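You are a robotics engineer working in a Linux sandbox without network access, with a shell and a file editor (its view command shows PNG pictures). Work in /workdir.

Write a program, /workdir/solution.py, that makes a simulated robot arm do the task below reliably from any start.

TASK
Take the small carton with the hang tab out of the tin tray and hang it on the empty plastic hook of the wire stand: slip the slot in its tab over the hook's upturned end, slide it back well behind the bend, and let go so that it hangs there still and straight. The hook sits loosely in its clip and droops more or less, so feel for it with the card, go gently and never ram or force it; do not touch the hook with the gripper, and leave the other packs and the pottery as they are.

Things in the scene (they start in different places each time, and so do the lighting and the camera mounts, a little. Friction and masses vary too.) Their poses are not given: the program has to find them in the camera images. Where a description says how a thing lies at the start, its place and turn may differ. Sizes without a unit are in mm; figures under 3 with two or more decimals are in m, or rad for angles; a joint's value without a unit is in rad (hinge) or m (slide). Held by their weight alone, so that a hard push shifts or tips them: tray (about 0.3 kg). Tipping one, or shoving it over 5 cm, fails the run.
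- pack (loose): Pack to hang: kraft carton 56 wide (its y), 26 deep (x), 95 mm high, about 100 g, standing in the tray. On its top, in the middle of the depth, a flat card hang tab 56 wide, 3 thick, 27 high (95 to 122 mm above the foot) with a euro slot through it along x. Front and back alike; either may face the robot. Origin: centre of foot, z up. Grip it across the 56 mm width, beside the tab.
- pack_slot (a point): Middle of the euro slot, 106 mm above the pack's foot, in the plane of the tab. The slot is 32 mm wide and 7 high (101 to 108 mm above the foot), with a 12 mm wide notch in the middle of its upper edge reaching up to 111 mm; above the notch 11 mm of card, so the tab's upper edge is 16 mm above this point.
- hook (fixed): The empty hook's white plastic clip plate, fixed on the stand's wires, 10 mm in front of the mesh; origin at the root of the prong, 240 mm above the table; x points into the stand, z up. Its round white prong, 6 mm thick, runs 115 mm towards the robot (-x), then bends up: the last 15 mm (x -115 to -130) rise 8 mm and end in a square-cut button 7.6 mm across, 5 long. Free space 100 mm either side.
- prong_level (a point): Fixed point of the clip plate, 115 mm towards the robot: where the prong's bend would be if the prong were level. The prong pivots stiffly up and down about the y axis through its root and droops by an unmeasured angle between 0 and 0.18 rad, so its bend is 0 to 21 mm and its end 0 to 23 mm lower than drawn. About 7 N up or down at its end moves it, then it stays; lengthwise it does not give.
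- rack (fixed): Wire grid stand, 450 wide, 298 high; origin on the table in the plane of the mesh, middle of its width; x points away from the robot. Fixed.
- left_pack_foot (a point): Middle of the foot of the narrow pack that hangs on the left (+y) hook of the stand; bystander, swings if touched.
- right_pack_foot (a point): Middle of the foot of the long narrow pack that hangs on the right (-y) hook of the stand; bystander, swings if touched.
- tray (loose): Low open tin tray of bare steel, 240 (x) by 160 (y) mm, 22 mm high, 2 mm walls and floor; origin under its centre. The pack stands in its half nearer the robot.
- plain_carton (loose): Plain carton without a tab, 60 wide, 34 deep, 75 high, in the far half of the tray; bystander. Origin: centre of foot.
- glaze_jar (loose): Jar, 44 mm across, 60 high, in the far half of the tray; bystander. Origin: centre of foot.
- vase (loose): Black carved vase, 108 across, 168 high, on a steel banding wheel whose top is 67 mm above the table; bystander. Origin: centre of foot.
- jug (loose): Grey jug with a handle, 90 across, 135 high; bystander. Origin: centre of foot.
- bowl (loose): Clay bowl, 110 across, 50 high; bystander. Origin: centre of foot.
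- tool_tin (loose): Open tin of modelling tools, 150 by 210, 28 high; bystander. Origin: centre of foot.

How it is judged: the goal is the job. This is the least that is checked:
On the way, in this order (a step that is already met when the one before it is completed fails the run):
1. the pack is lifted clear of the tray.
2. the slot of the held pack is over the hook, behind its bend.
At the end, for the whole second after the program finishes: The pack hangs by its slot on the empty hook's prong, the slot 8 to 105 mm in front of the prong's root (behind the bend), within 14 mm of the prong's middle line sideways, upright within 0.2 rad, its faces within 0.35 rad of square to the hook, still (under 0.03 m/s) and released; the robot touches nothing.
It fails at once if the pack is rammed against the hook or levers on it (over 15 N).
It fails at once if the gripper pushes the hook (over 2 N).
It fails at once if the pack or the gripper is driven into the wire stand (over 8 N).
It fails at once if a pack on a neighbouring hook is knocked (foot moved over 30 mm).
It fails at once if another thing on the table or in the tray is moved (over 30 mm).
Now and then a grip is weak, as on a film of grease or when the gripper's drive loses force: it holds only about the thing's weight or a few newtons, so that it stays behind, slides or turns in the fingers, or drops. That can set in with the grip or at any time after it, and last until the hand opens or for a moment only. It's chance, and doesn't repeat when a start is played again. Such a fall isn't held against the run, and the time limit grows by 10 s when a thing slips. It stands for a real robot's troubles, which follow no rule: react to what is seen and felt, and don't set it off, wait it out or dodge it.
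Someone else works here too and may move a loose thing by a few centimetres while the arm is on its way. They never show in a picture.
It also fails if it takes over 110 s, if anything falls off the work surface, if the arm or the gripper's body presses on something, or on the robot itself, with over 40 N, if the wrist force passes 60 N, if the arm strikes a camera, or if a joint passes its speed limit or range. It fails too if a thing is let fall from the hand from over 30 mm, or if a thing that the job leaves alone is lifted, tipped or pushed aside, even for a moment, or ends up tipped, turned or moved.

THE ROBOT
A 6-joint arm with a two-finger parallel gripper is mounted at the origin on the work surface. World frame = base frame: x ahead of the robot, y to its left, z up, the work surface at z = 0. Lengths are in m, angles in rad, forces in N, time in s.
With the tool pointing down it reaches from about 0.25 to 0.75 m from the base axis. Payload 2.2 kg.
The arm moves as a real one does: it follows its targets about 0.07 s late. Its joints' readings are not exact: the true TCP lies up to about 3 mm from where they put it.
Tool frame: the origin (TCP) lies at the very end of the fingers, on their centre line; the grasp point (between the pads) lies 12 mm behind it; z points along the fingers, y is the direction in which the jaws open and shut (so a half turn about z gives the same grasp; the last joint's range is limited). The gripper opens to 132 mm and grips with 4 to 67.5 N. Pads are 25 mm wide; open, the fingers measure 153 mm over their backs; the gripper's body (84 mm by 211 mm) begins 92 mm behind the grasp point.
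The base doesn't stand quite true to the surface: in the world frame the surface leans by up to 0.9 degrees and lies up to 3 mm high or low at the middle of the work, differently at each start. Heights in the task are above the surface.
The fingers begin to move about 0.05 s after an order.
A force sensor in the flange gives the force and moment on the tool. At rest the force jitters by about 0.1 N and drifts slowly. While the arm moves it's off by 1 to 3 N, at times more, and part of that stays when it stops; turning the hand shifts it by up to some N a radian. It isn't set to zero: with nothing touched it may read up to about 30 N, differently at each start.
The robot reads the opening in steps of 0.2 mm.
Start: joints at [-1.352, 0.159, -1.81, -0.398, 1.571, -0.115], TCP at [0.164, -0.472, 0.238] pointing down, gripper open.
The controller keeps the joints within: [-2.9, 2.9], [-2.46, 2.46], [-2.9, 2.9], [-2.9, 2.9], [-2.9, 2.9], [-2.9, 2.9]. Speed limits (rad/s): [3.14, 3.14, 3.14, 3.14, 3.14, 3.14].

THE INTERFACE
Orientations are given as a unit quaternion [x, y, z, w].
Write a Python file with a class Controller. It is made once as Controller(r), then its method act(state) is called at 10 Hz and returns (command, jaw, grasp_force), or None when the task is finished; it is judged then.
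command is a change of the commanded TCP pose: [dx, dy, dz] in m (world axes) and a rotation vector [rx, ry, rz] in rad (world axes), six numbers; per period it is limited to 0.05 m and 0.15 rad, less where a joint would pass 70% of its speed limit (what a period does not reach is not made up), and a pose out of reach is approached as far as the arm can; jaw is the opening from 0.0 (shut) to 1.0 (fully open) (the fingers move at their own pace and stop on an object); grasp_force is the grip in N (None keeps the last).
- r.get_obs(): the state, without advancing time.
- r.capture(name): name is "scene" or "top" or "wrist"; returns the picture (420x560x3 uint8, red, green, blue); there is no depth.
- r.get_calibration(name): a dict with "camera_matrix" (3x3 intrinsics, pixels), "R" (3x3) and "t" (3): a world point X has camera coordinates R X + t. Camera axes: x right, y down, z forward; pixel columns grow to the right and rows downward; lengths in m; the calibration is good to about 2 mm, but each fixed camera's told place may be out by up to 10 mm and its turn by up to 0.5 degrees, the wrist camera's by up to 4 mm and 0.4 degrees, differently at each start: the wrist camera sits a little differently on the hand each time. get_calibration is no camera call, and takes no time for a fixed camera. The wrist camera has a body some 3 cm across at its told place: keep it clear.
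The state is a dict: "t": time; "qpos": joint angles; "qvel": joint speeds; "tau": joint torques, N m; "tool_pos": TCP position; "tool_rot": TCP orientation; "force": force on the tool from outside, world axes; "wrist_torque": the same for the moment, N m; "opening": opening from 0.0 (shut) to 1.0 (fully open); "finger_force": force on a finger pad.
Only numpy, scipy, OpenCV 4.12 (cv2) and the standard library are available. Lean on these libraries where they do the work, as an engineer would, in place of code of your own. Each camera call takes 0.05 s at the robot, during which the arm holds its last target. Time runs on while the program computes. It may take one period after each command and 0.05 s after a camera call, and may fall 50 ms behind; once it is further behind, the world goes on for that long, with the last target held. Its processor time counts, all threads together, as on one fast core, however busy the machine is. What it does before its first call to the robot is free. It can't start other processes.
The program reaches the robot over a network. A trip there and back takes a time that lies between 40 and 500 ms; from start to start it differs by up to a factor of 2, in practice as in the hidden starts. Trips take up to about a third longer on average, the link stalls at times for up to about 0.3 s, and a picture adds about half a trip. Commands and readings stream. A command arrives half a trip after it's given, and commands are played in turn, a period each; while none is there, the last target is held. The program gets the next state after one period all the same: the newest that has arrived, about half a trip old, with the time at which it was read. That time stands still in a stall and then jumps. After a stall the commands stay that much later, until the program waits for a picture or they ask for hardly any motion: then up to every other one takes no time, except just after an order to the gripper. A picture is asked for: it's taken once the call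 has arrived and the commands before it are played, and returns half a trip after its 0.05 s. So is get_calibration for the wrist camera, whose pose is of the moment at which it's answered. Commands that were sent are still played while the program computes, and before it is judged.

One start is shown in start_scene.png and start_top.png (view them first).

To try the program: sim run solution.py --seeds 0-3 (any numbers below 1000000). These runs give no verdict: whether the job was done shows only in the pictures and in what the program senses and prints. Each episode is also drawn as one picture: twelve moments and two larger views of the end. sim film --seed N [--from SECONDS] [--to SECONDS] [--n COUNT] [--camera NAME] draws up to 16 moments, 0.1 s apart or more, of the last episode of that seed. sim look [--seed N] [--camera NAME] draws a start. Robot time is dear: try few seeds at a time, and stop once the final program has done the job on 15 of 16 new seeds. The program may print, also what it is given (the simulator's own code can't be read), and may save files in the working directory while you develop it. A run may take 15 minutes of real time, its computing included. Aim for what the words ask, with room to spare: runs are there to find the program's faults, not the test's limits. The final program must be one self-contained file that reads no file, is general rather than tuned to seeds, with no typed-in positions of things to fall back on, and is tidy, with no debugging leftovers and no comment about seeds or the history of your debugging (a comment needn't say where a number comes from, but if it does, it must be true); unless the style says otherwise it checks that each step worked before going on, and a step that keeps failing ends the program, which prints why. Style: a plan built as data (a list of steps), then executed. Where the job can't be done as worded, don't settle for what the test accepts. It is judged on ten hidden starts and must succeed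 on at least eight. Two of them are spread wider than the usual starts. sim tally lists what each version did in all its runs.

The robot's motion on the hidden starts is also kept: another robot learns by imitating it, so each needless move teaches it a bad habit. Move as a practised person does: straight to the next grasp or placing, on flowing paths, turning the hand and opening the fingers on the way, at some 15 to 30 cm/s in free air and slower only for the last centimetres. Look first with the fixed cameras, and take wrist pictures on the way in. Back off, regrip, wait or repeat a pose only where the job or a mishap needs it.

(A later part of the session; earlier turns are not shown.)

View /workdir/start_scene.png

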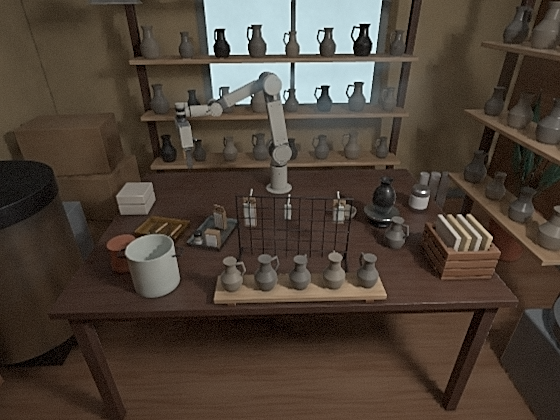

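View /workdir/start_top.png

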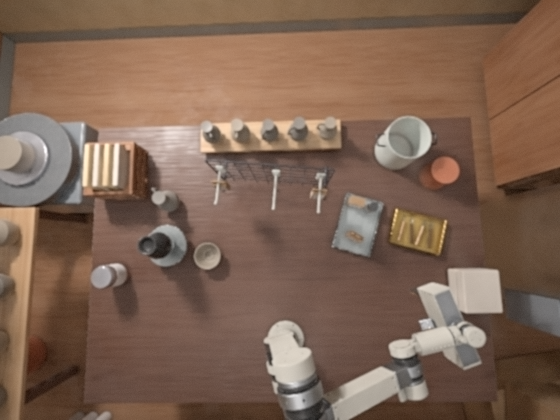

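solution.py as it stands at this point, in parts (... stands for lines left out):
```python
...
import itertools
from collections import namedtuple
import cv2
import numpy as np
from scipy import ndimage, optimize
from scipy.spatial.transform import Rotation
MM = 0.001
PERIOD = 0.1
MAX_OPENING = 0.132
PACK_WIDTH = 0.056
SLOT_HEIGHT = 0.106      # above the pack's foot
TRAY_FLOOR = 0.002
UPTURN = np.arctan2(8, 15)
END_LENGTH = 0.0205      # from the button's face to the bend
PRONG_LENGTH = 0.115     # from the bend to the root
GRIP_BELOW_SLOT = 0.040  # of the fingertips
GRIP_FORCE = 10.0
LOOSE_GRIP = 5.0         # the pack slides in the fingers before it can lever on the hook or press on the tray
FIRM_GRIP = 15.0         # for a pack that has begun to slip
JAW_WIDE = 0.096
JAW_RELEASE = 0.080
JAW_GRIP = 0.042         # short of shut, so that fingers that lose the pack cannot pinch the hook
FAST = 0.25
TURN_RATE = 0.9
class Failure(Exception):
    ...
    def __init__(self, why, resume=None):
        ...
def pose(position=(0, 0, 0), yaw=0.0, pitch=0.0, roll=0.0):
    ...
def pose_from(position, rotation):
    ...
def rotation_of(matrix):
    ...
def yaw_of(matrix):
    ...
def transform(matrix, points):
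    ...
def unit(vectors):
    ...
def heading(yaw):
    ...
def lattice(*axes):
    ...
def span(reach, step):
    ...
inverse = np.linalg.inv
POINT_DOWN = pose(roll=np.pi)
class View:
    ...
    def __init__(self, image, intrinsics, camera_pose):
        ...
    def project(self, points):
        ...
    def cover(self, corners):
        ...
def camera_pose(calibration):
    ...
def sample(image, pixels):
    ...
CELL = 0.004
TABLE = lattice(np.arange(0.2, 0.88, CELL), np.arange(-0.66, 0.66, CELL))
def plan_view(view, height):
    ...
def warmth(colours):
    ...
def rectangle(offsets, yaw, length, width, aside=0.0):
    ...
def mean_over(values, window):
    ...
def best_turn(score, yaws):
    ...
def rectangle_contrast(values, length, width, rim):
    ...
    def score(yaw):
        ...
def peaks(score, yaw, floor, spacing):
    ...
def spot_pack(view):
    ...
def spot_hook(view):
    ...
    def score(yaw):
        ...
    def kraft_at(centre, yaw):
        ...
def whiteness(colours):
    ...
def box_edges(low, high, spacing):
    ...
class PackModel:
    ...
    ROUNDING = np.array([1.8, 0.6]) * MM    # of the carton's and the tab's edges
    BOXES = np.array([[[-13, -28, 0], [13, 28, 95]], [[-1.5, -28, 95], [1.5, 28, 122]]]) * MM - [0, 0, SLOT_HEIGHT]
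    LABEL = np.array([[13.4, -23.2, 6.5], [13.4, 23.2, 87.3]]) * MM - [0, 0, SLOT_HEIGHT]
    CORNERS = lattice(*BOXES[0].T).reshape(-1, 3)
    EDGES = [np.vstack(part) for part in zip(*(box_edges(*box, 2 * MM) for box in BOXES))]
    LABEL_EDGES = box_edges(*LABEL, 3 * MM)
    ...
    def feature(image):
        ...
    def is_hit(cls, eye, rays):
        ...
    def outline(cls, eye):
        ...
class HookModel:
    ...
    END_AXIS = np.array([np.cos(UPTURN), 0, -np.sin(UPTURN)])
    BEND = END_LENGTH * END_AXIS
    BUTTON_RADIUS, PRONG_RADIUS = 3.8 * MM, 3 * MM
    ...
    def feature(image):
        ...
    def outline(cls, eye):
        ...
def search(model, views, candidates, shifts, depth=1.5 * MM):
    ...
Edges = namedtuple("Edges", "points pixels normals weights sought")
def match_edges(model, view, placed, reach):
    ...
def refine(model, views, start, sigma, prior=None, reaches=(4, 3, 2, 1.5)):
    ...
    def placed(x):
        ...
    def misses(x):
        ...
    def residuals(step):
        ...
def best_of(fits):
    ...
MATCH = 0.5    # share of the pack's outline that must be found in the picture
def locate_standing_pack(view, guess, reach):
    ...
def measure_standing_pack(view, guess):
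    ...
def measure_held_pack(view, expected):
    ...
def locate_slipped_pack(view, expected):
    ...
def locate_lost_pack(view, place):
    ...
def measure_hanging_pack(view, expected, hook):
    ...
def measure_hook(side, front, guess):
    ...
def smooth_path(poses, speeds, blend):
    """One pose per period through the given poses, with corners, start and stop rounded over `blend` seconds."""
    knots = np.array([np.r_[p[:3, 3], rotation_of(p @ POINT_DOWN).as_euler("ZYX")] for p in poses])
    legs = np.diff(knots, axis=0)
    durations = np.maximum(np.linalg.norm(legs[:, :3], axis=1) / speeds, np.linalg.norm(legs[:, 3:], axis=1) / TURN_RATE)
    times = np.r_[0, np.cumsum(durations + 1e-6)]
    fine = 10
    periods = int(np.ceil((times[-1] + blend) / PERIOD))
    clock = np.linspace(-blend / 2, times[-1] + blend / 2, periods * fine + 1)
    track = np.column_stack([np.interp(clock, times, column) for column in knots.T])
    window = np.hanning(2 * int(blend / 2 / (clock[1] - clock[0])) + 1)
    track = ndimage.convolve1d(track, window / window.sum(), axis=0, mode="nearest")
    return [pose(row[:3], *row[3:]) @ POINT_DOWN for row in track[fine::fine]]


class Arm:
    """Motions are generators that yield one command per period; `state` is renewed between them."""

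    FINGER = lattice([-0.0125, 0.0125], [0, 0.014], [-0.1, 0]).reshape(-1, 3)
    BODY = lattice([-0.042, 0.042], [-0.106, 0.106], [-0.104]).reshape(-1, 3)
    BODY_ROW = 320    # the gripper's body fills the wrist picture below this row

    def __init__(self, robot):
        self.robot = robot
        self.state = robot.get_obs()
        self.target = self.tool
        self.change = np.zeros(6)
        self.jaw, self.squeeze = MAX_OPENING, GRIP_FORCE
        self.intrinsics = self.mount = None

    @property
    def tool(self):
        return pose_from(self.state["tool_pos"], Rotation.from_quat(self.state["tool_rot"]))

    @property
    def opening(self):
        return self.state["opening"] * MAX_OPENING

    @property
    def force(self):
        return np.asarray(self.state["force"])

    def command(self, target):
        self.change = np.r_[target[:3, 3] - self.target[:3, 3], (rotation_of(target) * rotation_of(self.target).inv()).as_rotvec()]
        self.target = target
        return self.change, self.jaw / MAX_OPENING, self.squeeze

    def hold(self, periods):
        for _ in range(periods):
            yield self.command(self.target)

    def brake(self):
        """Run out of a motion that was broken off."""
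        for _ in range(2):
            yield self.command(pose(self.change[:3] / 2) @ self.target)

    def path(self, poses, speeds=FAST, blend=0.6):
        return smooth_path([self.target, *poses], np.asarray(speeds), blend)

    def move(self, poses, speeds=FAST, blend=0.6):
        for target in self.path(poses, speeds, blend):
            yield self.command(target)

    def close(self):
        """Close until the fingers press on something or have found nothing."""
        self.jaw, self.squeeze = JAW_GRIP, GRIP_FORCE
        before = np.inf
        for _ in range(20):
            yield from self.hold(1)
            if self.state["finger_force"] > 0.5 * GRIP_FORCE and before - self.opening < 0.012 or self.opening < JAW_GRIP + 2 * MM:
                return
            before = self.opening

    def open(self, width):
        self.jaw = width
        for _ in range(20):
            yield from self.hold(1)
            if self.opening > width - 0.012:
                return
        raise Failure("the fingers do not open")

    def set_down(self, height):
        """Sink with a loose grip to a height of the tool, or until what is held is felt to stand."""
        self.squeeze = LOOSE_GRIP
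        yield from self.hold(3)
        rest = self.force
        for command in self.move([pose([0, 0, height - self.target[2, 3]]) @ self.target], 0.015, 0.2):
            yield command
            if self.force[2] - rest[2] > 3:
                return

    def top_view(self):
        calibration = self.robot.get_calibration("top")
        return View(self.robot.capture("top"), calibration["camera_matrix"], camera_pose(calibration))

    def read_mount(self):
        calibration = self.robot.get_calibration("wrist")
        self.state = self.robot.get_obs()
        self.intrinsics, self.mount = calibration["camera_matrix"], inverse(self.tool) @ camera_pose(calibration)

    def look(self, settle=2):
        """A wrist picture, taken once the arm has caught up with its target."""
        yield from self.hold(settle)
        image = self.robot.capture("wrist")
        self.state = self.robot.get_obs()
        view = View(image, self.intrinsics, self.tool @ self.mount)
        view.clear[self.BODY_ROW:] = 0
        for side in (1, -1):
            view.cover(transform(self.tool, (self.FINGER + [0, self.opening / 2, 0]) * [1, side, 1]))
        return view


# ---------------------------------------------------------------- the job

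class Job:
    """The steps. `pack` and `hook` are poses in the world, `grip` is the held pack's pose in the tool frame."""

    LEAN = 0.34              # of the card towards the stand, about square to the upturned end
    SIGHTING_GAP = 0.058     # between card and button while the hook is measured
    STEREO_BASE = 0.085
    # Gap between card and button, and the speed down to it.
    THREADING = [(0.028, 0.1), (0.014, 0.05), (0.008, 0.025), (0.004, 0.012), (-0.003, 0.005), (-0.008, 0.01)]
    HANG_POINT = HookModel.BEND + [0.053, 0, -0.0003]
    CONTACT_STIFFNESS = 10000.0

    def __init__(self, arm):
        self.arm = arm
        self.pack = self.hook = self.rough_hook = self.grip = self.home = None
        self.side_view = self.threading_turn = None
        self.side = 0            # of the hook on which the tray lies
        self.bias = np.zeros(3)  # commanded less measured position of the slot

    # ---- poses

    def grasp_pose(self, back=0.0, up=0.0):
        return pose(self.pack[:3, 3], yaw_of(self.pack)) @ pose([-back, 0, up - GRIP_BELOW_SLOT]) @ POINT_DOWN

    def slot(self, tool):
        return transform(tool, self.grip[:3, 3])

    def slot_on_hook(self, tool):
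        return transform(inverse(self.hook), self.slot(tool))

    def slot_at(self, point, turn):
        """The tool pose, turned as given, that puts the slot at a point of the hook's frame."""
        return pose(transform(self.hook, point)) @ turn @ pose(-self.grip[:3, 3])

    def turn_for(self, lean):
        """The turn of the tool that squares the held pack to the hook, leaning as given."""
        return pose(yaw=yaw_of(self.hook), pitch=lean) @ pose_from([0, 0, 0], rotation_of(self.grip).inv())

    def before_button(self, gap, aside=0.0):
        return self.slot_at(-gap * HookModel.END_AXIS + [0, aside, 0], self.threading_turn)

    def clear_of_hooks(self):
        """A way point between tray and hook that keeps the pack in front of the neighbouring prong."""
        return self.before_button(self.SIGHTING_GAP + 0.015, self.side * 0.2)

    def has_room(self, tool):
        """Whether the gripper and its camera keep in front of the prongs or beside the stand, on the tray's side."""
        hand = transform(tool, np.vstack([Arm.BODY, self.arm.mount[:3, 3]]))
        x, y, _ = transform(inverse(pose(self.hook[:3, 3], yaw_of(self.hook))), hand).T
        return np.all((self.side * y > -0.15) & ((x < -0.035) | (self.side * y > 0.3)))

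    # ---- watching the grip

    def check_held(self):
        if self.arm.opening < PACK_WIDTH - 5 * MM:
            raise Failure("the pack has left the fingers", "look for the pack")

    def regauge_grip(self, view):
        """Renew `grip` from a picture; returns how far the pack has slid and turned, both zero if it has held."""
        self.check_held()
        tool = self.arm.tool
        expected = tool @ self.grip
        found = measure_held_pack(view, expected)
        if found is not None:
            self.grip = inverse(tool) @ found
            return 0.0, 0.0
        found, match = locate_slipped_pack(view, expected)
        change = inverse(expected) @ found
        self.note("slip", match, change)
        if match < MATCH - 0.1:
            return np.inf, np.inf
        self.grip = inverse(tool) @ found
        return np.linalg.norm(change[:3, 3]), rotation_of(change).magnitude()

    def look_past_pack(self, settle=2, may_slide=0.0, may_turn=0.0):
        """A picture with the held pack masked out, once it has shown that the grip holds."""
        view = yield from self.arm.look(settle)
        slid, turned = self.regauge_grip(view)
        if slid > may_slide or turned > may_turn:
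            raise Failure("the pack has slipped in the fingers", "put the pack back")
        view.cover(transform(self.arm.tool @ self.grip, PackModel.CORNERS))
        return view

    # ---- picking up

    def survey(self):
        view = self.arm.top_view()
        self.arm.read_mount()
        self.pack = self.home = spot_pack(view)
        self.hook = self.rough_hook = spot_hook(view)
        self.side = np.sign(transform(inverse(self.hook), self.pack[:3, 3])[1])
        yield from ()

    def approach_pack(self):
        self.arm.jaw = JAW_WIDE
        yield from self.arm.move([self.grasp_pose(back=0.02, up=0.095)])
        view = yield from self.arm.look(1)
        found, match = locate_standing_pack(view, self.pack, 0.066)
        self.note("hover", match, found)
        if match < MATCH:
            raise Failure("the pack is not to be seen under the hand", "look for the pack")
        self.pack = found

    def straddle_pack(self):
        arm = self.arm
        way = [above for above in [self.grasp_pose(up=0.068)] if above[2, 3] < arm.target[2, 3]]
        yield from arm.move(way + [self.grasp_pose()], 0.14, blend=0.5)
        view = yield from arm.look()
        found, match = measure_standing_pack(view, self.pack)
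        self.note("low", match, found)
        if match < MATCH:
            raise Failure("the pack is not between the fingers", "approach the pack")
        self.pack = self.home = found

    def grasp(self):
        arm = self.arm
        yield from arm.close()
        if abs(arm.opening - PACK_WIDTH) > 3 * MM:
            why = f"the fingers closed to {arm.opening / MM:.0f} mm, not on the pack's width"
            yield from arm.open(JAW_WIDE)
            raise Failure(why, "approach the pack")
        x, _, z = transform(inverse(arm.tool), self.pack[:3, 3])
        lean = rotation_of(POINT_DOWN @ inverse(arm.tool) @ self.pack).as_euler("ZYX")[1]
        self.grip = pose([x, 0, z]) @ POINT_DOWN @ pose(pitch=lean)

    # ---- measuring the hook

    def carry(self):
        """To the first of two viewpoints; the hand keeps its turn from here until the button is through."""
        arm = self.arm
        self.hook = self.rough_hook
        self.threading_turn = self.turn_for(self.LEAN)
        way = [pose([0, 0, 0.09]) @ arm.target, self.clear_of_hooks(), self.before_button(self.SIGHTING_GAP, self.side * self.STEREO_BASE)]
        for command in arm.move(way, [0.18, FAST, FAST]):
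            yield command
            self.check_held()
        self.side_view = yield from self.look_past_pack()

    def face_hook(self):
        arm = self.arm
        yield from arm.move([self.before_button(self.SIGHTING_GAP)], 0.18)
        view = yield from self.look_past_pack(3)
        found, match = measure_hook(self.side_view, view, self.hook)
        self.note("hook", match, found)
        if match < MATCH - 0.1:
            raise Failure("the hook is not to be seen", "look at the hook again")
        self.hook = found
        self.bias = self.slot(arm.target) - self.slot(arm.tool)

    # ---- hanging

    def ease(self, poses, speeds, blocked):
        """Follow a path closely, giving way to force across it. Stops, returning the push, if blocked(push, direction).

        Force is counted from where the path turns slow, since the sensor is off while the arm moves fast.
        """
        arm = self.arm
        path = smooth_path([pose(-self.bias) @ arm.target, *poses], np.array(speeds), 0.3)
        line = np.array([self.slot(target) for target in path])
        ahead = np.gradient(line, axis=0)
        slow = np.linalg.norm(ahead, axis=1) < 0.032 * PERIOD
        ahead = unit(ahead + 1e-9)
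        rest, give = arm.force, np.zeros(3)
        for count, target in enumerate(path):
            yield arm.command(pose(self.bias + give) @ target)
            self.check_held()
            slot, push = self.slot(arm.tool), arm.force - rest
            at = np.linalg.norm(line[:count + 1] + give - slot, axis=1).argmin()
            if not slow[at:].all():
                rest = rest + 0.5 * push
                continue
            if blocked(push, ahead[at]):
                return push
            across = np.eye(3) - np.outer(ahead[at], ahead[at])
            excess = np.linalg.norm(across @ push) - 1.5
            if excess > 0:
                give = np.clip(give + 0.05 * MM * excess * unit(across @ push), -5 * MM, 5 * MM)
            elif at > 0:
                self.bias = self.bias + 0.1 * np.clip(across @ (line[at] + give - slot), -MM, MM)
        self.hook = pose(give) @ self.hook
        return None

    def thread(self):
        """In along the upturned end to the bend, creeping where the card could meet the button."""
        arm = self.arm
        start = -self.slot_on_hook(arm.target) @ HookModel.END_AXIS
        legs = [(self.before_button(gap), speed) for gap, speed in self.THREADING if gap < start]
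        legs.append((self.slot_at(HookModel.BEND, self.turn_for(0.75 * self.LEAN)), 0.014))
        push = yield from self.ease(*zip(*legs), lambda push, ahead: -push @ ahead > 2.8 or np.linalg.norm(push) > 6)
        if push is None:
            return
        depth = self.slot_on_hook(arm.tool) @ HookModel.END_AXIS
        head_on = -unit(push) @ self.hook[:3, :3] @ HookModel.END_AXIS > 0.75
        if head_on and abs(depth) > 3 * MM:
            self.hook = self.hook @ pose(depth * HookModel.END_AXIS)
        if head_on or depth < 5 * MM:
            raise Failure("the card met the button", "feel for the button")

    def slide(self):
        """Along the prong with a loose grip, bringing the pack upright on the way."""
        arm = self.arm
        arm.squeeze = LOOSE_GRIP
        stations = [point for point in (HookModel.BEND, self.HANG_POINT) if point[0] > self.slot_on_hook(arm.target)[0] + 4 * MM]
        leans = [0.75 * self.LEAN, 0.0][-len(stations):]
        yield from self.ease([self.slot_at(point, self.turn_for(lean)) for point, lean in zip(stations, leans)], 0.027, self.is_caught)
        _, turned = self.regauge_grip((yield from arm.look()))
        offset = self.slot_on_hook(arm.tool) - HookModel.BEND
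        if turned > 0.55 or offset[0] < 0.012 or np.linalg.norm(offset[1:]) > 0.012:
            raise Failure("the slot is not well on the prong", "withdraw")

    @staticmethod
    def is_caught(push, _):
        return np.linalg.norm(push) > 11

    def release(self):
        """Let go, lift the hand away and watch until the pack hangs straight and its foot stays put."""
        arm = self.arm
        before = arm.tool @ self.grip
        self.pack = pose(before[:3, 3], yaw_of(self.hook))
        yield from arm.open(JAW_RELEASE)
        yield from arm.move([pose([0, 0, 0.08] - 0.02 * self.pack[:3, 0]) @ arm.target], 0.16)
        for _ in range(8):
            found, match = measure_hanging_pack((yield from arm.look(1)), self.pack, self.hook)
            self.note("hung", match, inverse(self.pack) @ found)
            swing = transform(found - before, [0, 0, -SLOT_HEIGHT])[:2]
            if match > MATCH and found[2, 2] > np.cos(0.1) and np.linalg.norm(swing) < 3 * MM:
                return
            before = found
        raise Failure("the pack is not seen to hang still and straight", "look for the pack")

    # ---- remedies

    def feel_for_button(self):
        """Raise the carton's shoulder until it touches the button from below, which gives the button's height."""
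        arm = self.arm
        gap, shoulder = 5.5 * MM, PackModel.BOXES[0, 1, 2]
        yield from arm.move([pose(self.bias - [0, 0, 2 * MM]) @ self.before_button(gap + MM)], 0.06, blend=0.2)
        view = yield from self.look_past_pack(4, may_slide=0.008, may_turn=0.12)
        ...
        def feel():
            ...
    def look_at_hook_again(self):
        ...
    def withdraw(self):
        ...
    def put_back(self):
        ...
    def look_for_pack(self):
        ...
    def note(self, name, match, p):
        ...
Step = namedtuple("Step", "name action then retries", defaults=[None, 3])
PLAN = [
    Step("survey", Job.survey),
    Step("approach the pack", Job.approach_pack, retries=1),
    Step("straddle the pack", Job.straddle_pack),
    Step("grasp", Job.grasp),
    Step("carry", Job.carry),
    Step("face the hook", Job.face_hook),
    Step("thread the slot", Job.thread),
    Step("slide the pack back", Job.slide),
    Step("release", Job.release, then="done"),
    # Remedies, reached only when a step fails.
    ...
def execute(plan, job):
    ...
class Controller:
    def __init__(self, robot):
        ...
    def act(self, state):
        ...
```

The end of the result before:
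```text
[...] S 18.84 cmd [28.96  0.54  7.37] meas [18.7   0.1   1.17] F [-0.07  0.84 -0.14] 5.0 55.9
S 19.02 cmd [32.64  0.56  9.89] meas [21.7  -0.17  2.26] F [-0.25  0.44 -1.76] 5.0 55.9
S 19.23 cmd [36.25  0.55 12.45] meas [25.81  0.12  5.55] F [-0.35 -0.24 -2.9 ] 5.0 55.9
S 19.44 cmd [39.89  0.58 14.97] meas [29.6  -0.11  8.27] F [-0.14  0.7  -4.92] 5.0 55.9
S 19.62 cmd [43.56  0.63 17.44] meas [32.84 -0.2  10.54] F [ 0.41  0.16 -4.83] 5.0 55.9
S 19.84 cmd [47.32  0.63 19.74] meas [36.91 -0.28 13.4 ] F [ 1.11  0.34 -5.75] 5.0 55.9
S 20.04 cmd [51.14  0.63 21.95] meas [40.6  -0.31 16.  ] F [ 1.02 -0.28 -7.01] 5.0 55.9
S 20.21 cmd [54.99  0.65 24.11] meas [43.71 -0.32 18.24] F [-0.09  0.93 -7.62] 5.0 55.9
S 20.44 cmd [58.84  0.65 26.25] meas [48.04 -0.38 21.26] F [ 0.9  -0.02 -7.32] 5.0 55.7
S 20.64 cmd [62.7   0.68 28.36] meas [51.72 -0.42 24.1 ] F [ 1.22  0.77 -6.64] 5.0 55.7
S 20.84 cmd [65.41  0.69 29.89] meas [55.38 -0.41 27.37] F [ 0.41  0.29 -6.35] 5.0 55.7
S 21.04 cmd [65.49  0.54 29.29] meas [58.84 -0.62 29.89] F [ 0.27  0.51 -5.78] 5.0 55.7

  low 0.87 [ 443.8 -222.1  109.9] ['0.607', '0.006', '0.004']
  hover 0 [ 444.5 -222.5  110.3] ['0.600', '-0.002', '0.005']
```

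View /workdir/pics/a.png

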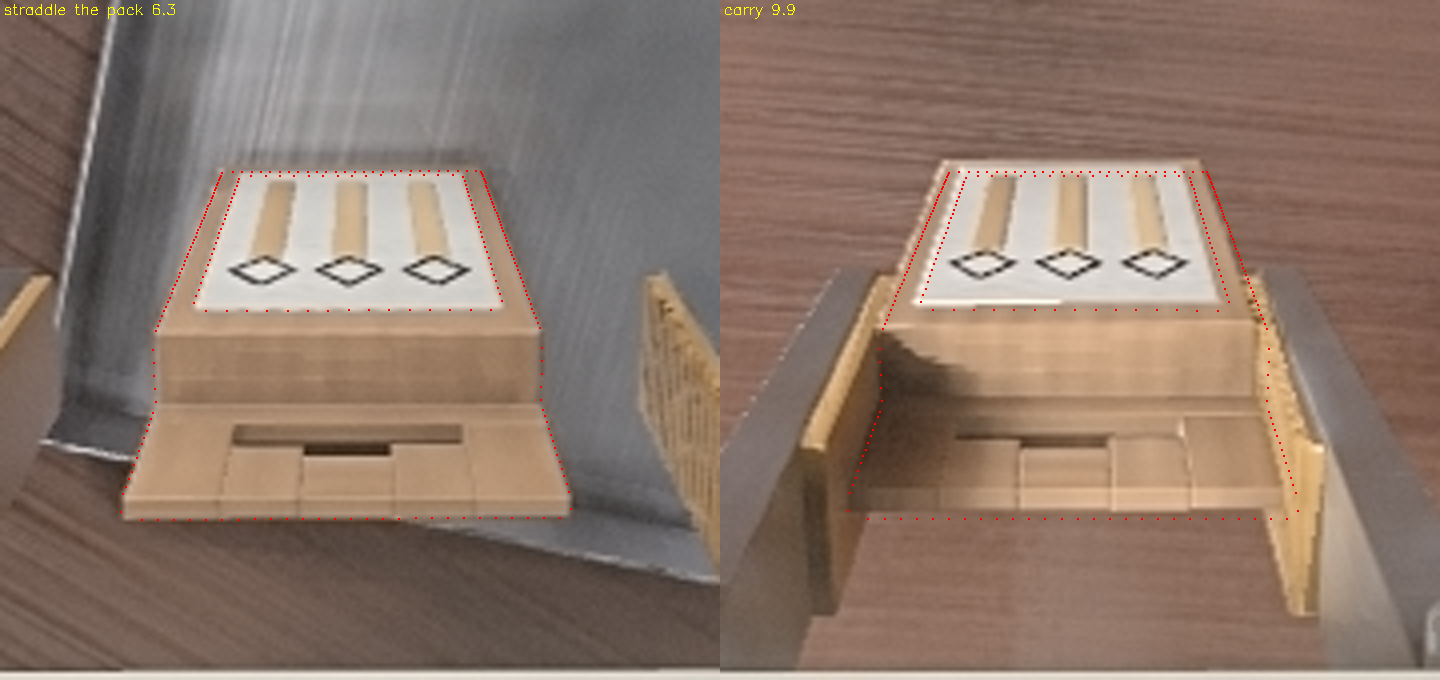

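```bash
cd /workdir && python3 - <<'E'
import re
s=open('solution.py').read()
def rep(a,b):
    global s
    assert s.count(a)==1,(s.count(a),a)
    s=s.replace(a,b)
def between(a,b,new):
    global s
    i=s.index(a);j=s.index(b,i);s=s[:i]+new+s[j:]
between('    def release','    # ---- remedies','''    def release(self):
        """Let go and lift the hand away. One picture will do if the pack hangs as it was held, upright; else three must agree."""
        arm = self.arm
        held = arm.tool @ self.grip
        self.pack = pose(held[:3, 3], yaw_of(self.hook))
        yield from arm.open(JAW_RELEASE)
        yield from arm.move([pose([0, 0, 0.08] - 0.02 * self.pack[:3, 0]) @ arm.target], 0.16)
        seen = [self.pack, held]
        for count in range(20):
            view = yield from arm.look(1 + count % 3)    # at uneven intervals, out of step with any swing
            found, match = measure_hanging_pack(view, self.pack, self.hook)
            self.note("hung", match, inverse(self.pack) @ found)
            seen.append(found)
            swing = np.linalg.norm(np.ptp([transform(pack, [0, 0, -SLOT_HEIGHT])[:2] for pack in seen[-3:]], axis=0))
            if match > MATCH and found[2, 2] > np.cos(0.1) and swing < (2 if count else 4.5) * MM:
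                return
        raise Failure("the pack is not seen to hang still and straight", "look for the pack")

''')
rep("        rest, give = arm.force, np.zeros(3)\n","        give = np.zeros(3)\n")
rep("self.slot(arm.tool), arm.force - rest\n","self.slot(arm.tool), arm.force - self.free_force\n")
rep("                rest = rest + 0.5 * push\n","                self.free_force = self.free_force + 0.5 * push\n")
rep("        start = -self.slot_on_hook(arm.target) @","        self.free_force = arm.force\n        start = -self.slot_on_hook(arm.target) @")
rep("        self.bias = np.zeros(3)  # commanded less measured position of the slot\n","        self.bias = np.zeros(3)  # commanded less measured position of the slot\n        self.free_force = None   # what the sensor reads while the card touches nothing\n")
open('dev/with_notes.py','w').write(s)
s=re.sub(r'\n    def note\(self.*\n.*\n','',s)
s=re.sub(r' *self\.note\(.*\n','',s);s=re.sub(r' *print\("held".*\n','',s)
open('solution.py','w').write(s)
E
sed -n '/^MATCH/,$p' solution.py | head -420
```

```bash
cd /workdir && sed -n '/# ---- remedies/,$p' solution.py; head -45 solution.py; python3 -m pyflakes solution.py; awk 'length>135' solution.py | wc -l; wc -l solution.py
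```

```text
MATCH = 0.5    # share of the pack's outline that must be found in the picture


def locate_standing_pack(view, guess, reach):
    """The upright pack, within `reach` of where it was thought to be."""
    found = guess
    for shift, turn in (((reach, 3 * MM), (0.72, 0.12)), ((9 * MM, 1.5 * MM), (0.16, 0.04))):
        found, _ = search(PackModel, [view], [found @ pose(yaw=yaw) for yaw in span(*turn)],
                          lattice(span(*shift), span(*shift), [0.0]))
    return refine(PackModel, [view], found, [0.01, 0.01, 0.002, 0.008, 0.008, 0.1])


def measure_standing_pack(view, guess):
    """The upright pack from close by, its height included. Several starts tell the tab's two upper edges apart."""
    axes = np.array([guess[:3, 0], guess[:3, 1], unit(guess[:3, 3] - view.eye)])
    found, _ = search(PackModel, [view], [guess], lattice(span(5 * MM, MM), span(5 * MM, MM), span(0.014, 2 * MM)) @ axes, MM)
    return best_of(refine(PackModel, [view], pose([0, 0, up]) @ found, [0.01, 0.01, 0.01, 0.008, 0.008, 0.1],
                          pose(found[:3, 3], yaw_of(guess)), (3, 2, 1.5, 1.5)) for up in span(3.5 * MM, 3.5 * MM))


def measure_held_pack(view, expected):
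    """The pack between the pads, or None if it has slipped.

    Its sides look much the same when it has slid along them, so the fit must also stand up to ones that have slid.
    """
    found, _ = search(PackModel, [view], [expected], span(5 * MM, MM)[:, None] * expected[:3, 1])
    found, match = refine(PackModel, [view], found, [MM, 0.005, 0.02 * MM, 0.003, 0.01, 0.008], expected)
    _, slid_match = best_of(refine(PackModel, [view], found @ pose([0, 0, -down * MM]), [2 * MM, MM, 1.5 * MM, 0.003, 0.03, 0.003],
                                   reaches=(4, 2, 1.5)) for down in (4, 8, 12, 17, 23, 30, 38))
    change = inverse(expected) @ found
    in_place = abs(change[0, 3]) < 2.5 * MM and rotation_of(change).magnitude() < 0.04
    return found if in_place and match > max(MATCH - 0.08, slid_match - 0.13) else None


def locate_slipped_pack(view, expected):
    """The pack after sliding between the pads, or turning back about them as its weight or the hook would turn it."""
    pivot = pose([0, 0, 0.012 - GRIP_BELOW_SLOT])
    shifts = lattice(span(0.018, MM), [0.0], np.arange(-50, 10, 1.5) * MM) @ expected[:3, :3].T
    starts = [search(PackModel, [view], [expected @ pivot @ pose(pitch=pitch) @ inverse(pivot)], shifts)[0]
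              for pitch in np.arange(-0.9, 0.1, 0.06)]
    sigma = [0.005, MM, 0.005, 0.003, 0.05, 0.003]
    found, _ = best_of(refine(PackModel, [view], start, sigma) for start in starts)
    return best_of(refine(PackModel, [view], found @ pose([0, 0, up]), sigma) for up in span(7 * MM, 3.5 * MM))


def locate_lost_pack(view, place):
    """The upright pack, turned any way, from high above a place on the table."""
    view.clear = cv2.erode(view.clear, np.ones((21, 21)))    # from up here a pad looks much like the pack
    found, _ = search(PackModel, [view], [pose([*place, SLOT_HEIGHT], yaw) for yaw in span(1.5, 0.25)],
                      lattice(span(0.15, 5 * MM), span(0.15, 5 * MM), [0.0]), 3 * MM)
    return locate_standing_pack(view, found, 9 * MM)


def measure_hanging_pack(view, expected, hook):
    """The released pack, which may have run along the prong."""
    found, _ = search(PackModel, [view], [expected @ pose(yaw=yaw) for yaw in span(0.1, 0.05)],
                      lattice(span(0.045, 1.5 * MM), span(4.5 * MM, 1.5 * MM), [0.0]) @ hook[:3, :3].T)
    return refine(PackModel, [view], found, [0.005, 0.005, 0.003, 0.03, 0.03, 0.1])


def measure_hook(side, front, guess):
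    """The hook: its direction from the front view, then its distance and droop from both."""
    found, _ = search(HookModel, [front], [guess @ pose(yaw=yaw) for yaw in span(0.08, 0.04)],
                      lattice(span(0.039, 1.5 * MM), span(0.039, 1.5 * MM), [0.0]))
    found, _ = refine(HookModel, [front], found, [0.005, 0.005, 1e-5, 1e-4, 1e-4, 0.05])
    axes = np.array([unit(found[:3, 3] - front.eye), found[:3, 0]])
    found, _ = search(HookModel, [side, front], [found @ pose(pitch=pitch) for pitch in span(0.12, 0.04)],
                      lattice(span(0.035, MM), span(0.018, 1.5 * MM)) @ axes, MM)
    shifts = lattice(span(0.012, 0.7 * MM), span(0.012, MM)) @ axes
    starts = [search(HookModel, [side, front], [pose(found[:3, 3], yaw_of(found), -droop)], shifts, MM)[0]
              for droop in np.linspace(0, 0.18, 7)]
    return best_of(refine(HookModel, [side, front], start, [0.01, 0.01, 0.01, 0.005, 0.08, 0.06]) for start in starts)


# ---------------------------------------------------------------- the arm

def smooth_path(poses, speeds, blend):
    """One pose per period through the given poses, with corners, start and stop rounded over `blend` seconds."""
    knots = np.array([np.r_[p[:3, 3], rotation_of(p @ POINT_DOWN).as_euler("ZYX")] for p in poses])
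    legs = np.diff(knots, axis=0)
    durations = np.maximum(np.linalg.norm(legs[:, :3], axis=1) / speeds, np.linalg.norm(legs[:, 3:], axis=1) / TURN_RATE)
    times = np.r_[0, np.cumsum(durations + 1e-6)]
    fine = 10
    periods = int(np.ceil((times[-1] + blend) / PERIOD))
    clock = np.linspace(-blend / 2, times[-1] + blend / 2, periods * fine + 1)
    track = np.column_stack([np.interp(clock, times, column) for column in knots.T])
    window = np.hanning(2 * int(blend / 2 / (clock[1] - clock[0])) + 1)
    track = ndimage.convolve1d(track, window / window.sum(), axis=0, mode="nearest")
    return [pose(row[:3], *row[3:]) @ POINT_DOWN for row in track[fine::fine]]


class Arm:
    """Motions are generators that yield one command per period; `state` is renewed between them."""

    FINGER = lattice([-0.0125, 0.0125], [0, 0.014], [-0.1, 0]).reshape(-1, 3)
    BODY = lattice([-0.042, 0.042], [-0.106, 0.106], [-0.104]).reshape(-1, 3)
    BODY_ROW = 320    # the gripper's body fills the wrist picture below this row

    def __init__(self, robot):
        self.robot = robot
        self.state = robot.get_obs()
        self.target = self.tool
        self.change = np.zeros(6)
        self.jaw, self.squeeze = MAX_OPENING, GRIP_FORCE
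        self.intrinsics = self.mount = None

    @property
    def tool(self):
        return pose_from(self.state["tool_pos"], Rotation.from_quat(self.state["tool_rot"]))

    @property
    def opening(self):
        return self.state["opening"] * MAX_OPENING

    @property
    def force(self):
        return np.asarray(self.state["force"])

    def command(self, target):
        self.change = np.r_[target[:3, 3] - self.target[:3, 3], (rotation_of(target) * rotation_of(self.target).inv()).as_rotvec()]
        self.target = target
        return self.change, self.jaw / MAX_OPENING, self.squeeze

    def hold(self, periods):
        for _ in range(periods):
            yield self.command(self.target)

    def brake(self):
        """Run out of a motion that was broken off."""
        for _ in range(2):
            yield self.command(pose(self.change[:3] / 2) @ self.target)

    def path(self, poses, speeds=FAST, blend=0.6):
        return smooth_path([self.target, *poses], np.asarray(speeds), blend)

    def move(self, poses, speeds=FAST, blend=0.6):
        for target in self.path(poses, speeds, blend):
            yield self.command(target)

    def close(self):
        """Close until the fingers press on something or have found nothing."""
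        self.jaw, self.squeeze = JAW_GRIP, GRIP_FORCE
        before = np.inf
        for _ in range(20):
            yield from self.hold(1)
            if self.state["finger_force"] > 0.5 * GRIP_FORCE and before - self.opening < 0.012 or self.opening < JAW_GRIP + 2 * MM:
                return
            before = self.opening

    def open(self, width):
        self.jaw = width
        for _ in range(20):
            yield from self.hold(1)
            if self.opening > width - 0.012:
                return
        raise Failure("the fingers do not open")

    def set_down(self, height):
        """Sink with a loose grip to a height of the tool, or until what is held is felt to stand."""
        self.squeeze = LOOSE_GRIP
        yield from self.hold(3)
        rest = self.force
        for command in self.move([pose([0, 0, height - self.target[2, 3]]) @ self.target], 0.015, 0.2):
            yield command
            if self.force[2] - rest[2] > 3:
                return

    def top_view(self):
        calibration = self.robot.get_calibration("top")
        return View(self.robot.capture("top"), calibration["camera_matrix"], camera_pose(calibration))

    def read_mount(self):
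        calibration = self.robot.get_calibration("wrist")
        self.state = self.robot.get_obs()
        self.intrinsics, self.mount = calibration["camera_matrix"], inverse(self.tool) @ camera_pose(calibration)

    def look(self, settle=2):
        """A wrist picture, taken once the arm has caught up with its target."""
        yield from self.hold(settle)
        image = self.robot.capture("wrist")
        self.state = self.robot.get_obs()
        view = View(image, self.intrinsics, self.tool @ self.mount)
        view.clear[self.BODY_ROW:] = 0
        for side in (1, -1):
            view.cover(transform(self.tool, (self.FINGER + [0, self.opening / 2, 0]) * [1, side, 1]))
        return view


# ---------------------------------------------------------------- the job

class Job:
    """The steps. `pack` and `hook` are poses in the world, `grip` is the held pack's pose in the tool frame."""

    LEAN = 0.34              # of the card towards the stand, about square to the upturned end
    SIGHTING_GAP = 0.058     # between card and button while the hook is measured
    STEREO_BASE = 0.085
    # Gap between card and button, and the speed down to it.
    THREADING = [(0.028, 0.1), (0.014, 0.05), (0.008, 0.025), (0.004, 0.012), (-0.003, 0.005), (-0.008, 0.01)]
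    HANG_POINT = HookModel.BEND + [0.053, 0, -0.0003]
    CONTACT_STIFFNESS = 10000.0

    def __init__(self, arm):
        self.arm = arm
        self.pack = self.hook = self.rough_hook = self.grip = self.home = None
        self.side_view = self.threading_turn = None
        self.side = 0            # of the hook on which the tray lies
        self.bias = np.zeros(3)  # commanded less measured position of the slot
        self.free_force = None   # what the sensor reads while the card touches nothing

    # ---- poses

    def grasp_pose(self, back=0.0, up=0.0):
        return pose(self.pack[:3, 3], yaw_of(self.pack)) @ pose([-back, 0, up - GRIP_BELOW_SLOT]) @ POINT_DOWN

    def slot(self, tool):
        return transform(tool, self.grip[:3, 3])

    def slot_on_hook(self, tool):
        return transform(inverse(self.hook), self.slot(tool))

    def slot_at(self, point, turn):
        """The tool pose, turned as given, that puts the slot at a point of the hook's frame."""
        return pose(transform(self.hook, point)) @ turn @ pose(-self.grip[:3, 3])

    def turn_for(self, lean):
        """The turn of the tool that squares the held pack to the hook, leaning as given."""
        return pose(yaw=yaw_of(self.hook), pitch=lean) @ pose_from([0, 0, 0], rotation_of(self.grip).inv())

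    def before_button(self, gap, aside=0.0):
        return self.slot_at(-gap * HookModel.END_AXIS + [0, aside, 0], self.threading_turn)

    def clear_of_hooks(self):
        """A way point between tray and hook that keeps the pack in front of the neighbouring prong."""
        return self.before_button(self.SIGHTING_GAP + 0.015, self.side * 0.2)

    def has_room(self, tool):
        """Whether the gripper and its camera keep in front of the prongs or beside the stand, on the tray's side."""
        hand = transform(tool, np.vstack([Arm.BODY, self.arm.mount[:3, 3]]))
        x, y, _ = transform(inverse(pose(self.hook[:3, 3], yaw_of(self.hook))), hand).T
        return np.all((self.side * y > -0.15) & ((x < -0.035) | (self.side * y > 0.3)))

    # ---- watching the grip

    def check_held(self):
        if self.arm.opening < PACK_WIDTH - 5 * MM:
            raise Failure("the pack has left the fingers", "look for the pack")

    def regauge_grip(self, view):
        """Renew `grip` from a picture; returns how far the pack has slid and turned, both zero if it has held."""
        self.check_held()
        tool = self.arm.tool
        expected = tool @ self.grip
        found = measure_held_pack(view, expected)
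        if found is not None:
            self.grip = inverse(tool) @ found
            return 0.0, 0.0
        found, match = locate_slipped_pack(view, expected)
        change = inverse(expected) @ found
        if match < MATCH - 0.1:
            return np.inf, np.inf
        self.grip = inverse(tool) @ found
        return np.linalg.norm(change[:3, 3]), rotation_of(change).magnitude()

    def look_past_pack(self, settle=2, may_slide=0.0, may_turn=0.0):
        """A picture with the held pack masked out, once it has shown that the grip holds."""
        view = yield from self.arm.look(settle)
        slid, turned = self.regauge_grip(view)
        if slid > may_slide or turned > may_turn:
            raise Failure("the pack has slipped in the fingers", "put the pack back")
        view.cover(transform(self.arm.tool @ self.grip, PackModel.CORNERS))
        return view

    # ---- picking up

    def survey(self):
        view = self.arm.top_view()
        self.arm.read_mount()
        self.pack = self.home = spot_pack(view)
        self.hook = self.rough_hook = spot_hook(view)
        self.side = np.sign(transform(inverse(self.hook), self.pack[:3, 3])[1])
        yield from ()

    def approach_pack(self):
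        self.arm.jaw = JAW_WIDE
        yield from self.arm.move([self.grasp_pose(back=0.02, up=0.095)])
        view = yield from self.arm.look(1)
        found, match = locate_standing_pack(view, self.pack, 0.066)
        if match < MATCH:
            raise Failure("the pack is not to be seen under the hand", "look for the pack")
        self.pack = found

    def straddle_pack(self):
        arm = self.arm
        way = [above for above in [self.grasp_pose(up=0.068)] if above[2, 3] < arm.target[2, 3]]
        yield from arm.move(way + [self.grasp_pose()], 0.14, blend=0.5)
        view = yield from arm.look()
        found, match = measure_standing_pack(view, self.pack)
        if match < MATCH:
            raise Failure("the pack is not between the fingers", "approach the pack")
        self.pack = self.home = found

    def grasp(self):
        arm = self.arm
        yield from arm.close()
        if abs(arm.opening - PACK_WIDTH) > 3 * MM:
            why = f"the fingers closed to {arm.opening / MM:.0f} mm, not on the pack's width"
            yield from arm.open(JAW_WIDE)
            raise Failure(why, "approach the pack")
        x, _, z = transform(inverse(arm.tool), self.pack[:3, 3])
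        lean = rotation_of(POINT_DOWN @ inverse(arm.tool) @ self.pack).as_euler("ZYX")[1]
        self.grip = pose([x, 0, z]) @ POINT_DOWN @ pose(pitch=lean)

    # ---- measuring the hook

    def carry(self):
        """To the first of two viewpoints; the hand keeps its turn from here until the button is through."""
        arm = self.arm
        self.hook = self.rough_hook
        self.threading_turn = self.turn_for(self.LEAN)
        way = [pose([0, 0, 0.09]) @ arm.target, self.clear_of_hooks(), self.before_button(self.SIGHTING_GAP, self.side * self.STEREO_BASE)]
        for command in arm.move(way, [0.18, FAST, FAST]):
            yield command
            self.check_held()
        self.side_view = yield from self.look_past_pack()

    def face_hook(self):
        arm = self.arm
        yield from arm.move([self.before_button(self.SIGHTING_GAP)], 0.18)
        view = yield from self.look_past_pack(3)
        found, match = measure_hook(self.side_view, view, self.hook)
        if match < MATCH - 0.1:
            raise Failure("the hook is not to be seen", "look at the hook again")
        self.hook = found
        self.bias = self.slot(arm.target) - self.slot(arm.tool)

    # ---- hanging

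    def ease(self, poses, speeds, blocked):
        """Follow a path closely, giving way to force across it. Stops, returning the push, if blocked(push, direction).

        Force is counted from where the path turns slow, since the sensor is off while the arm moves fast.
        """
        arm = self.arm
        path = smooth_path([pose(-self.bias) @ arm.target, *poses], np.array(speeds), 0.3)
        line = np.array([self.slot(target) for target in path])
        ahead = np.gradient(line, axis=0)
        slow = np.linalg.norm(ahead, axis=1) < 0.032 * PERIOD
        ahead = unit(ahead + 1e-9)
        give = np.zeros(3)
        for count, target in enumerate(path):
            yield arm.command(pose(self.bias + give) @ target)
            self.check_held()
            slot, push = self.slot(arm.tool), arm.force - self.free_force
            at = np.linalg.norm(line[:count + 1] + give - slot, axis=1).argmin()
            if not slow[at:].all():
                self.free_force = self.free_force + 0.5 * push
                continue
            if blocked(push, ahead[at]):
                return push
            across = np.eye(3) - np.outer(ahead[at], ahead[at])
            excess = np.linalg.norm(across @ push) - 1.5
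            if excess > 0:
                give = np.clip(give + 0.05 * MM * excess * unit(across @ push), -5 * MM, 5 * MM)
            elif at > 0:
                self.bias = self.bias + 0.1 * np.clip(across @ (line[at] + give - slot), -MM, MM)
        self.hook = pose(give) @ self.hook
        return None

    def thread(self):
        """In along the upturned end to the bend, creeping where the card could meet the button."""
        arm = self.arm
        self.free_force = arm.force
        start = -self.slot_on_hook(arm.target) @ HookModel.END_AXIS
        legs = [(self.before_button(gap), speed) for gap, speed in self.THREADING if gap < start]
        legs.append((self.slot_at(HookModel.BEND, self.turn_for(0.75 * self.LEAN)), 0.014))
        push = yield from self.ease(*zip(*legs), lambda push, ahead: -push @ ahead > 2.8 or np.linalg.norm(push) > 6)
        if push is None:
            return
        depth = self.slot_on_hook(arm.tool) @ HookModel.END_AXIS
        head_on = -unit(push) @ self.hook[:3, :3] @ HookModel.END_AXIS > 0.75
        if head_on and abs(depth) > 3 * MM:
            self.hook = self.hook @ pose(depth * HookModel.END_AXIS)
        if head_on or depth < 5 * MM:
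            raise Failure("the card met the button", "feel for the button")

    def slide(self):
        """Along the prong with a loose grip, bringing the pack upright on the way."""
        arm = self.arm
        arm.squeeze = LOOSE_GRIP
        stations = [point for point in (HookModel.BEND, self.HANG_POINT) if point[0] > self.slot_on_hook(arm.target)[0] + 4 * MM]
        leans = [0.75 * self.LEAN, 0.0][-len(stations):]
        yield from self.ease([self.slot_at(point, self.turn_for(lean)) for point, lean in zip(stations, leans)], 0.027, self.is_caught)
        _, turned = self.regauge_grip((yield from arm.look()))
        offset = self.slot_on_hook(arm.tool) - HookModel.BEND
        if turned > 0.55 or offset[0] < 0.012 or np.linalg.norm(offset[1:]) > 0.012:
            raise Failure("the slot is not well on the prong", "withdraw")

    @staticmethod
    def is_caught(push, _):
        return np.linalg.norm(push) > 11

    def release(self):
        """Let go and lift the hand away. One picture will do if the pack hangs as it was held, upright; else three must agree."""
        arm = self.arm
        held = arm.tool @ self.grip
        self.pack = pose(held[:3, 3], yaw_of(self.hook))
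        yield from arm.open(JAW_RELEASE)
        yield from arm.move([pose([0, 0, 0.08] - 0.02 * self.pack[:3, 0]) @ arm.target], 0.16)
        seen = [self.pack, held]
        for count in range(20):
            view = yield from arm.look(1 + count % 3)    # at uneven intervals, out of step with any swing
            found, match = measure_hanging_pack(view, self.pack, self.hook)
            seen.append(found)
            swing = np.linalg.norm(np.ptp([transform(pack, [0, 0, -SLOT_HEIGHT])[:2] for pack in seen[-3:]], axis=0))
            if match > MATCH and found[2, 2] > np.cos(0.1) and swing < (2 if count else 4.5) * MM:
                return
        raise Failure("the pack is not seen to hang still and straight", "look for the pack")

    # ---- remedies
```

```text
    # ---- remedies

    def feel_for_button(self):
        """Raise the carton's shoulder until it touches the button from below, which gives the button's height."""
        arm = self.arm
        gap, shoulder = 5.5 * MM, PackModel.BOXES[0, 1, 2]
        yield from arm.move([pose(self.bias - [0, 0, 2 * MM]) @ self.before_button(gap + MM)], 0.06, blend=0.2)
        view = yield from self.look_past_pack(4, may_slide=0.008, may_turn=0.12)
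        forward, _, up = (arm.tool @ self.grip)[:3, :3].T
        level = pose(self.bias) @ self.before_button(gap)
        rest, touches = arm.force, []

        def feel():
            push = (rest - arm.force) @ up
            if push > 1.2:
                touches.append(self.slot(arm.tool) @ up - push / self.CONTACT_STIFFNESS)

        for command in arm.move([pose(3 * MM * up) @ level, pose(14 * MM * up) @ level], [0.008, 0.0025], blend=0.2):
            yield command
            feel()
            if touches:
                break
        back = pose((arm.target - level)[:3, 3] - 7.5 * MM * up - 3 * MM * forward) @ level
        for target in arm.path([back], 0.05, blend=0.1) + [back] * 5:
            yield arm.command(target)
            feel()
        if not touches:
            raise Failure("the carton does not bear on the button", "put the pack back")
        slope = max(-self.hook[:3, :3] @ HookModel.END_AXIS @ up, 0)
        error = max(touches) + shoulder + HookModel.BUTTON_RADIUS + 5 * MM * slope - self.hook[:3, 3] @ up
        sight = unit(self.hook[:3, 3] - view.eye)
        self.hook = pose(sight * error / (sight @ up)) @ self.hook

    def look_at_hook_again(self):
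        """Take the side view anew, from a little higher, so that other things lie behind the hook."""
        self.hook = pose([0, 0, 0.012]) @ self.hook
        yield from self.arm.move([self.before_button(self.SIGHTING_GAP, self.side * self.STEREO_BASE)], 0.18)
        self.side_view = yield from self.look_past_pack()

    def withdraw(self):
        """Back along the prong with the hand on the track it came in by."""
        away = pose(self.arm.tool[:3, 3] - self.slot_at(self.HANG_POINT, self.turn_for(0.0))[:3, 3])
        way = [away @ self.slot_at(point, self.turn_for(0.0)) for point in (HookModel.BEND, [-0.015, 0, 0])]
        if (yield from self.ease(way, [0.025, 0.02], self.is_caught)) is not None:
            raise Failure("the pack is caught on the hook")

    def put_back(self):
        """Stand the pack where it was taken from, for a new grip."""
        arm = self.arm
        self.check_held()
        arm.squeeze = FIRM_GRIP
        down = pose(self.home[:3, 3], yaw_of(self.home)) @ inverse(self.grip)
        way = [self.clear_of_hooks(), pose([0, 0, 0.07]) @ down, pose([0, 0, 0.012]) @ down]
        if -self.slot_on_hook(arm.target)[0] < 0.04:
            way.insert(0, pose(-0.05 * self.hook[:3, 0]) @ arm.target)
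        for command in arm.move(way, [FAST] * (len(way) - 1) + [0.12]):
            yield command
            self.check_held()
        self.pack = self.home
        yield from arm.set_down(min(down[2, 3], self.grasp_pose()[2, 3]) - 2 * MM)
        yield from arm.open(JAW_WIDE)

    def look_for_pack(self):
        """From above the place where it was last held or seen."""
        arm = self.arm
        place = arm.tool[:2, 3]
        arm.jaw = JAW_WIDE
        yield from arm.brake()
        way = [pose([0, 0, 0.32 - arm.target[2, 3]]) @ arm.target, pose([*place, 0.32], yaw_of(self.hook)) @ POINT_DOWN]
        yield from arm.move(way)
        found, match = locate_lost_pack((yield from arm.look()), place)
        if match < MATCH + 0.15:
            raise Failure("the pack is not standing anywhere near; if it has fallen over, it must be stood up by hand")
        self.pack = found
        if np.linalg.norm((found - self.home)[:2, 3]) > 0.07 and not self.has_room(self.grasp_pose()):
            raise Failure("the pack stands where the hand has no room")


# A step is followed by the next one unless `then` names another. It may fail `retries` times.
Step = namedtuple("Step", "name action then retries", defaults=[None, 3])

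PLAN = [
    Step("survey", Job.survey),
    Step("approach the pack", Job.approach_pack, retries=1),
    Step("straddle the pack", Job.straddle_pack),
    Step("grasp", Job.grasp),
    Step("carry", Job.carry),
    Step("face the hook", Job.face_hook),
    Step("thread the slot", Job.thread),
    Step("slide the pack back", Job.slide),
    Step("release", Job.release, then="done"),
    # Remedies, reached only when a step fails.
    Step("feel for the button", Job.feel_for_button, then="thread the slot"),
    Step("look at the hook again", Job.look_at_hook_again, then="face the hook"),
    Step("withdraw", Job.withdraw, then="put the pack back"),
    Step("put the pack back", Job.put_back, then="straddle the pack"),
    Step("look for the pack", Job.look_for_pack, then="approach the pack"),
]


def execute(plan, job):
    names = [step.name for step in plan]
    failures = dict.fromkeys(names, 0)
    name = names[0]
    while name != "done":
        index = names.index(name)
        try:
            yield from plan[index].action(job)
            name = plan[index].then or names[index + 1]
        except Failure as failure:
            failures[name] += 1
            if failure.resume is None or failures[name] > plan[index].retries:
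                print(f"Stopped at '{name}': {failure}.")
                return
            print(f"'{name}': {failure}; going on with '{failure.resume}'.")
            name = failure.resume
    print("The pack hangs on the hook.")


class Controller:
    def __init__(self, robot):
        self.arm = Arm(robot)
        self.commands = execute(PLAN, Job(self.arm))

    def act(self, state):
        self.arm.state = state
        return next(self.commands, None)
"""Take the tabbed carton out of the tray and hang it on the empty hook of the wire stand.

The top camera finds the pack and the hook roughly. The wrist camera then measures both by fitting
their outlines, so that the error of its mounting cancels between the two. The card is leaned square
to the hook's upturned end and eased over it while the wrist force is watched.

Poses are 4x4 matrices; lengths in m, angles in rad, forces in N. The job itself is PLAN, at the end.
"""
import itertools
from collections import namedtuple

import cv2
import numpy as np
from scipy import ndimage, optimize
from scipy.spatial.transform import Rotation

MM = 0.001
PERIOD = 0.1
MAX_OPENING = 0.132

PACK_WIDTH = 0.056
SLOT_HEIGHT = 0.106      # above the pack's foot
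TRAY_FLOOR = 0.002
UPTURN = np.arctan2(8, 15)
END_LENGTH = 0.0205      # from the button's face to the bend
PRONG_LENGTH = 0.115     # from the bend to the root

GRIP_BELOW_SLOT = 0.040  # of the fingertips
GRIP_FORCE = 10.0
LOOSE_GRIP = 5.0         # the pack slides in the fingers before it can lever on the hook or press on the tray
FIRM_GRIP = 15.0         # for a pack that has begun to slip
JAW_WIDE = 0.096
JAW_RELEASE = 0.080
JAW_GRIP = 0.042         # short of shut, so that fingers that lose the pack cannot pinch the hook
FAST = 0.25
TURN_RATE = 0.9


class Failure(Exception):
    """A step did not work. `resume` names the step to go on from; None ends the program."""

    def __init__(self, why, resume=None):
        super().__init__(why)
        self.resume = resume

2
933 solution.py
```

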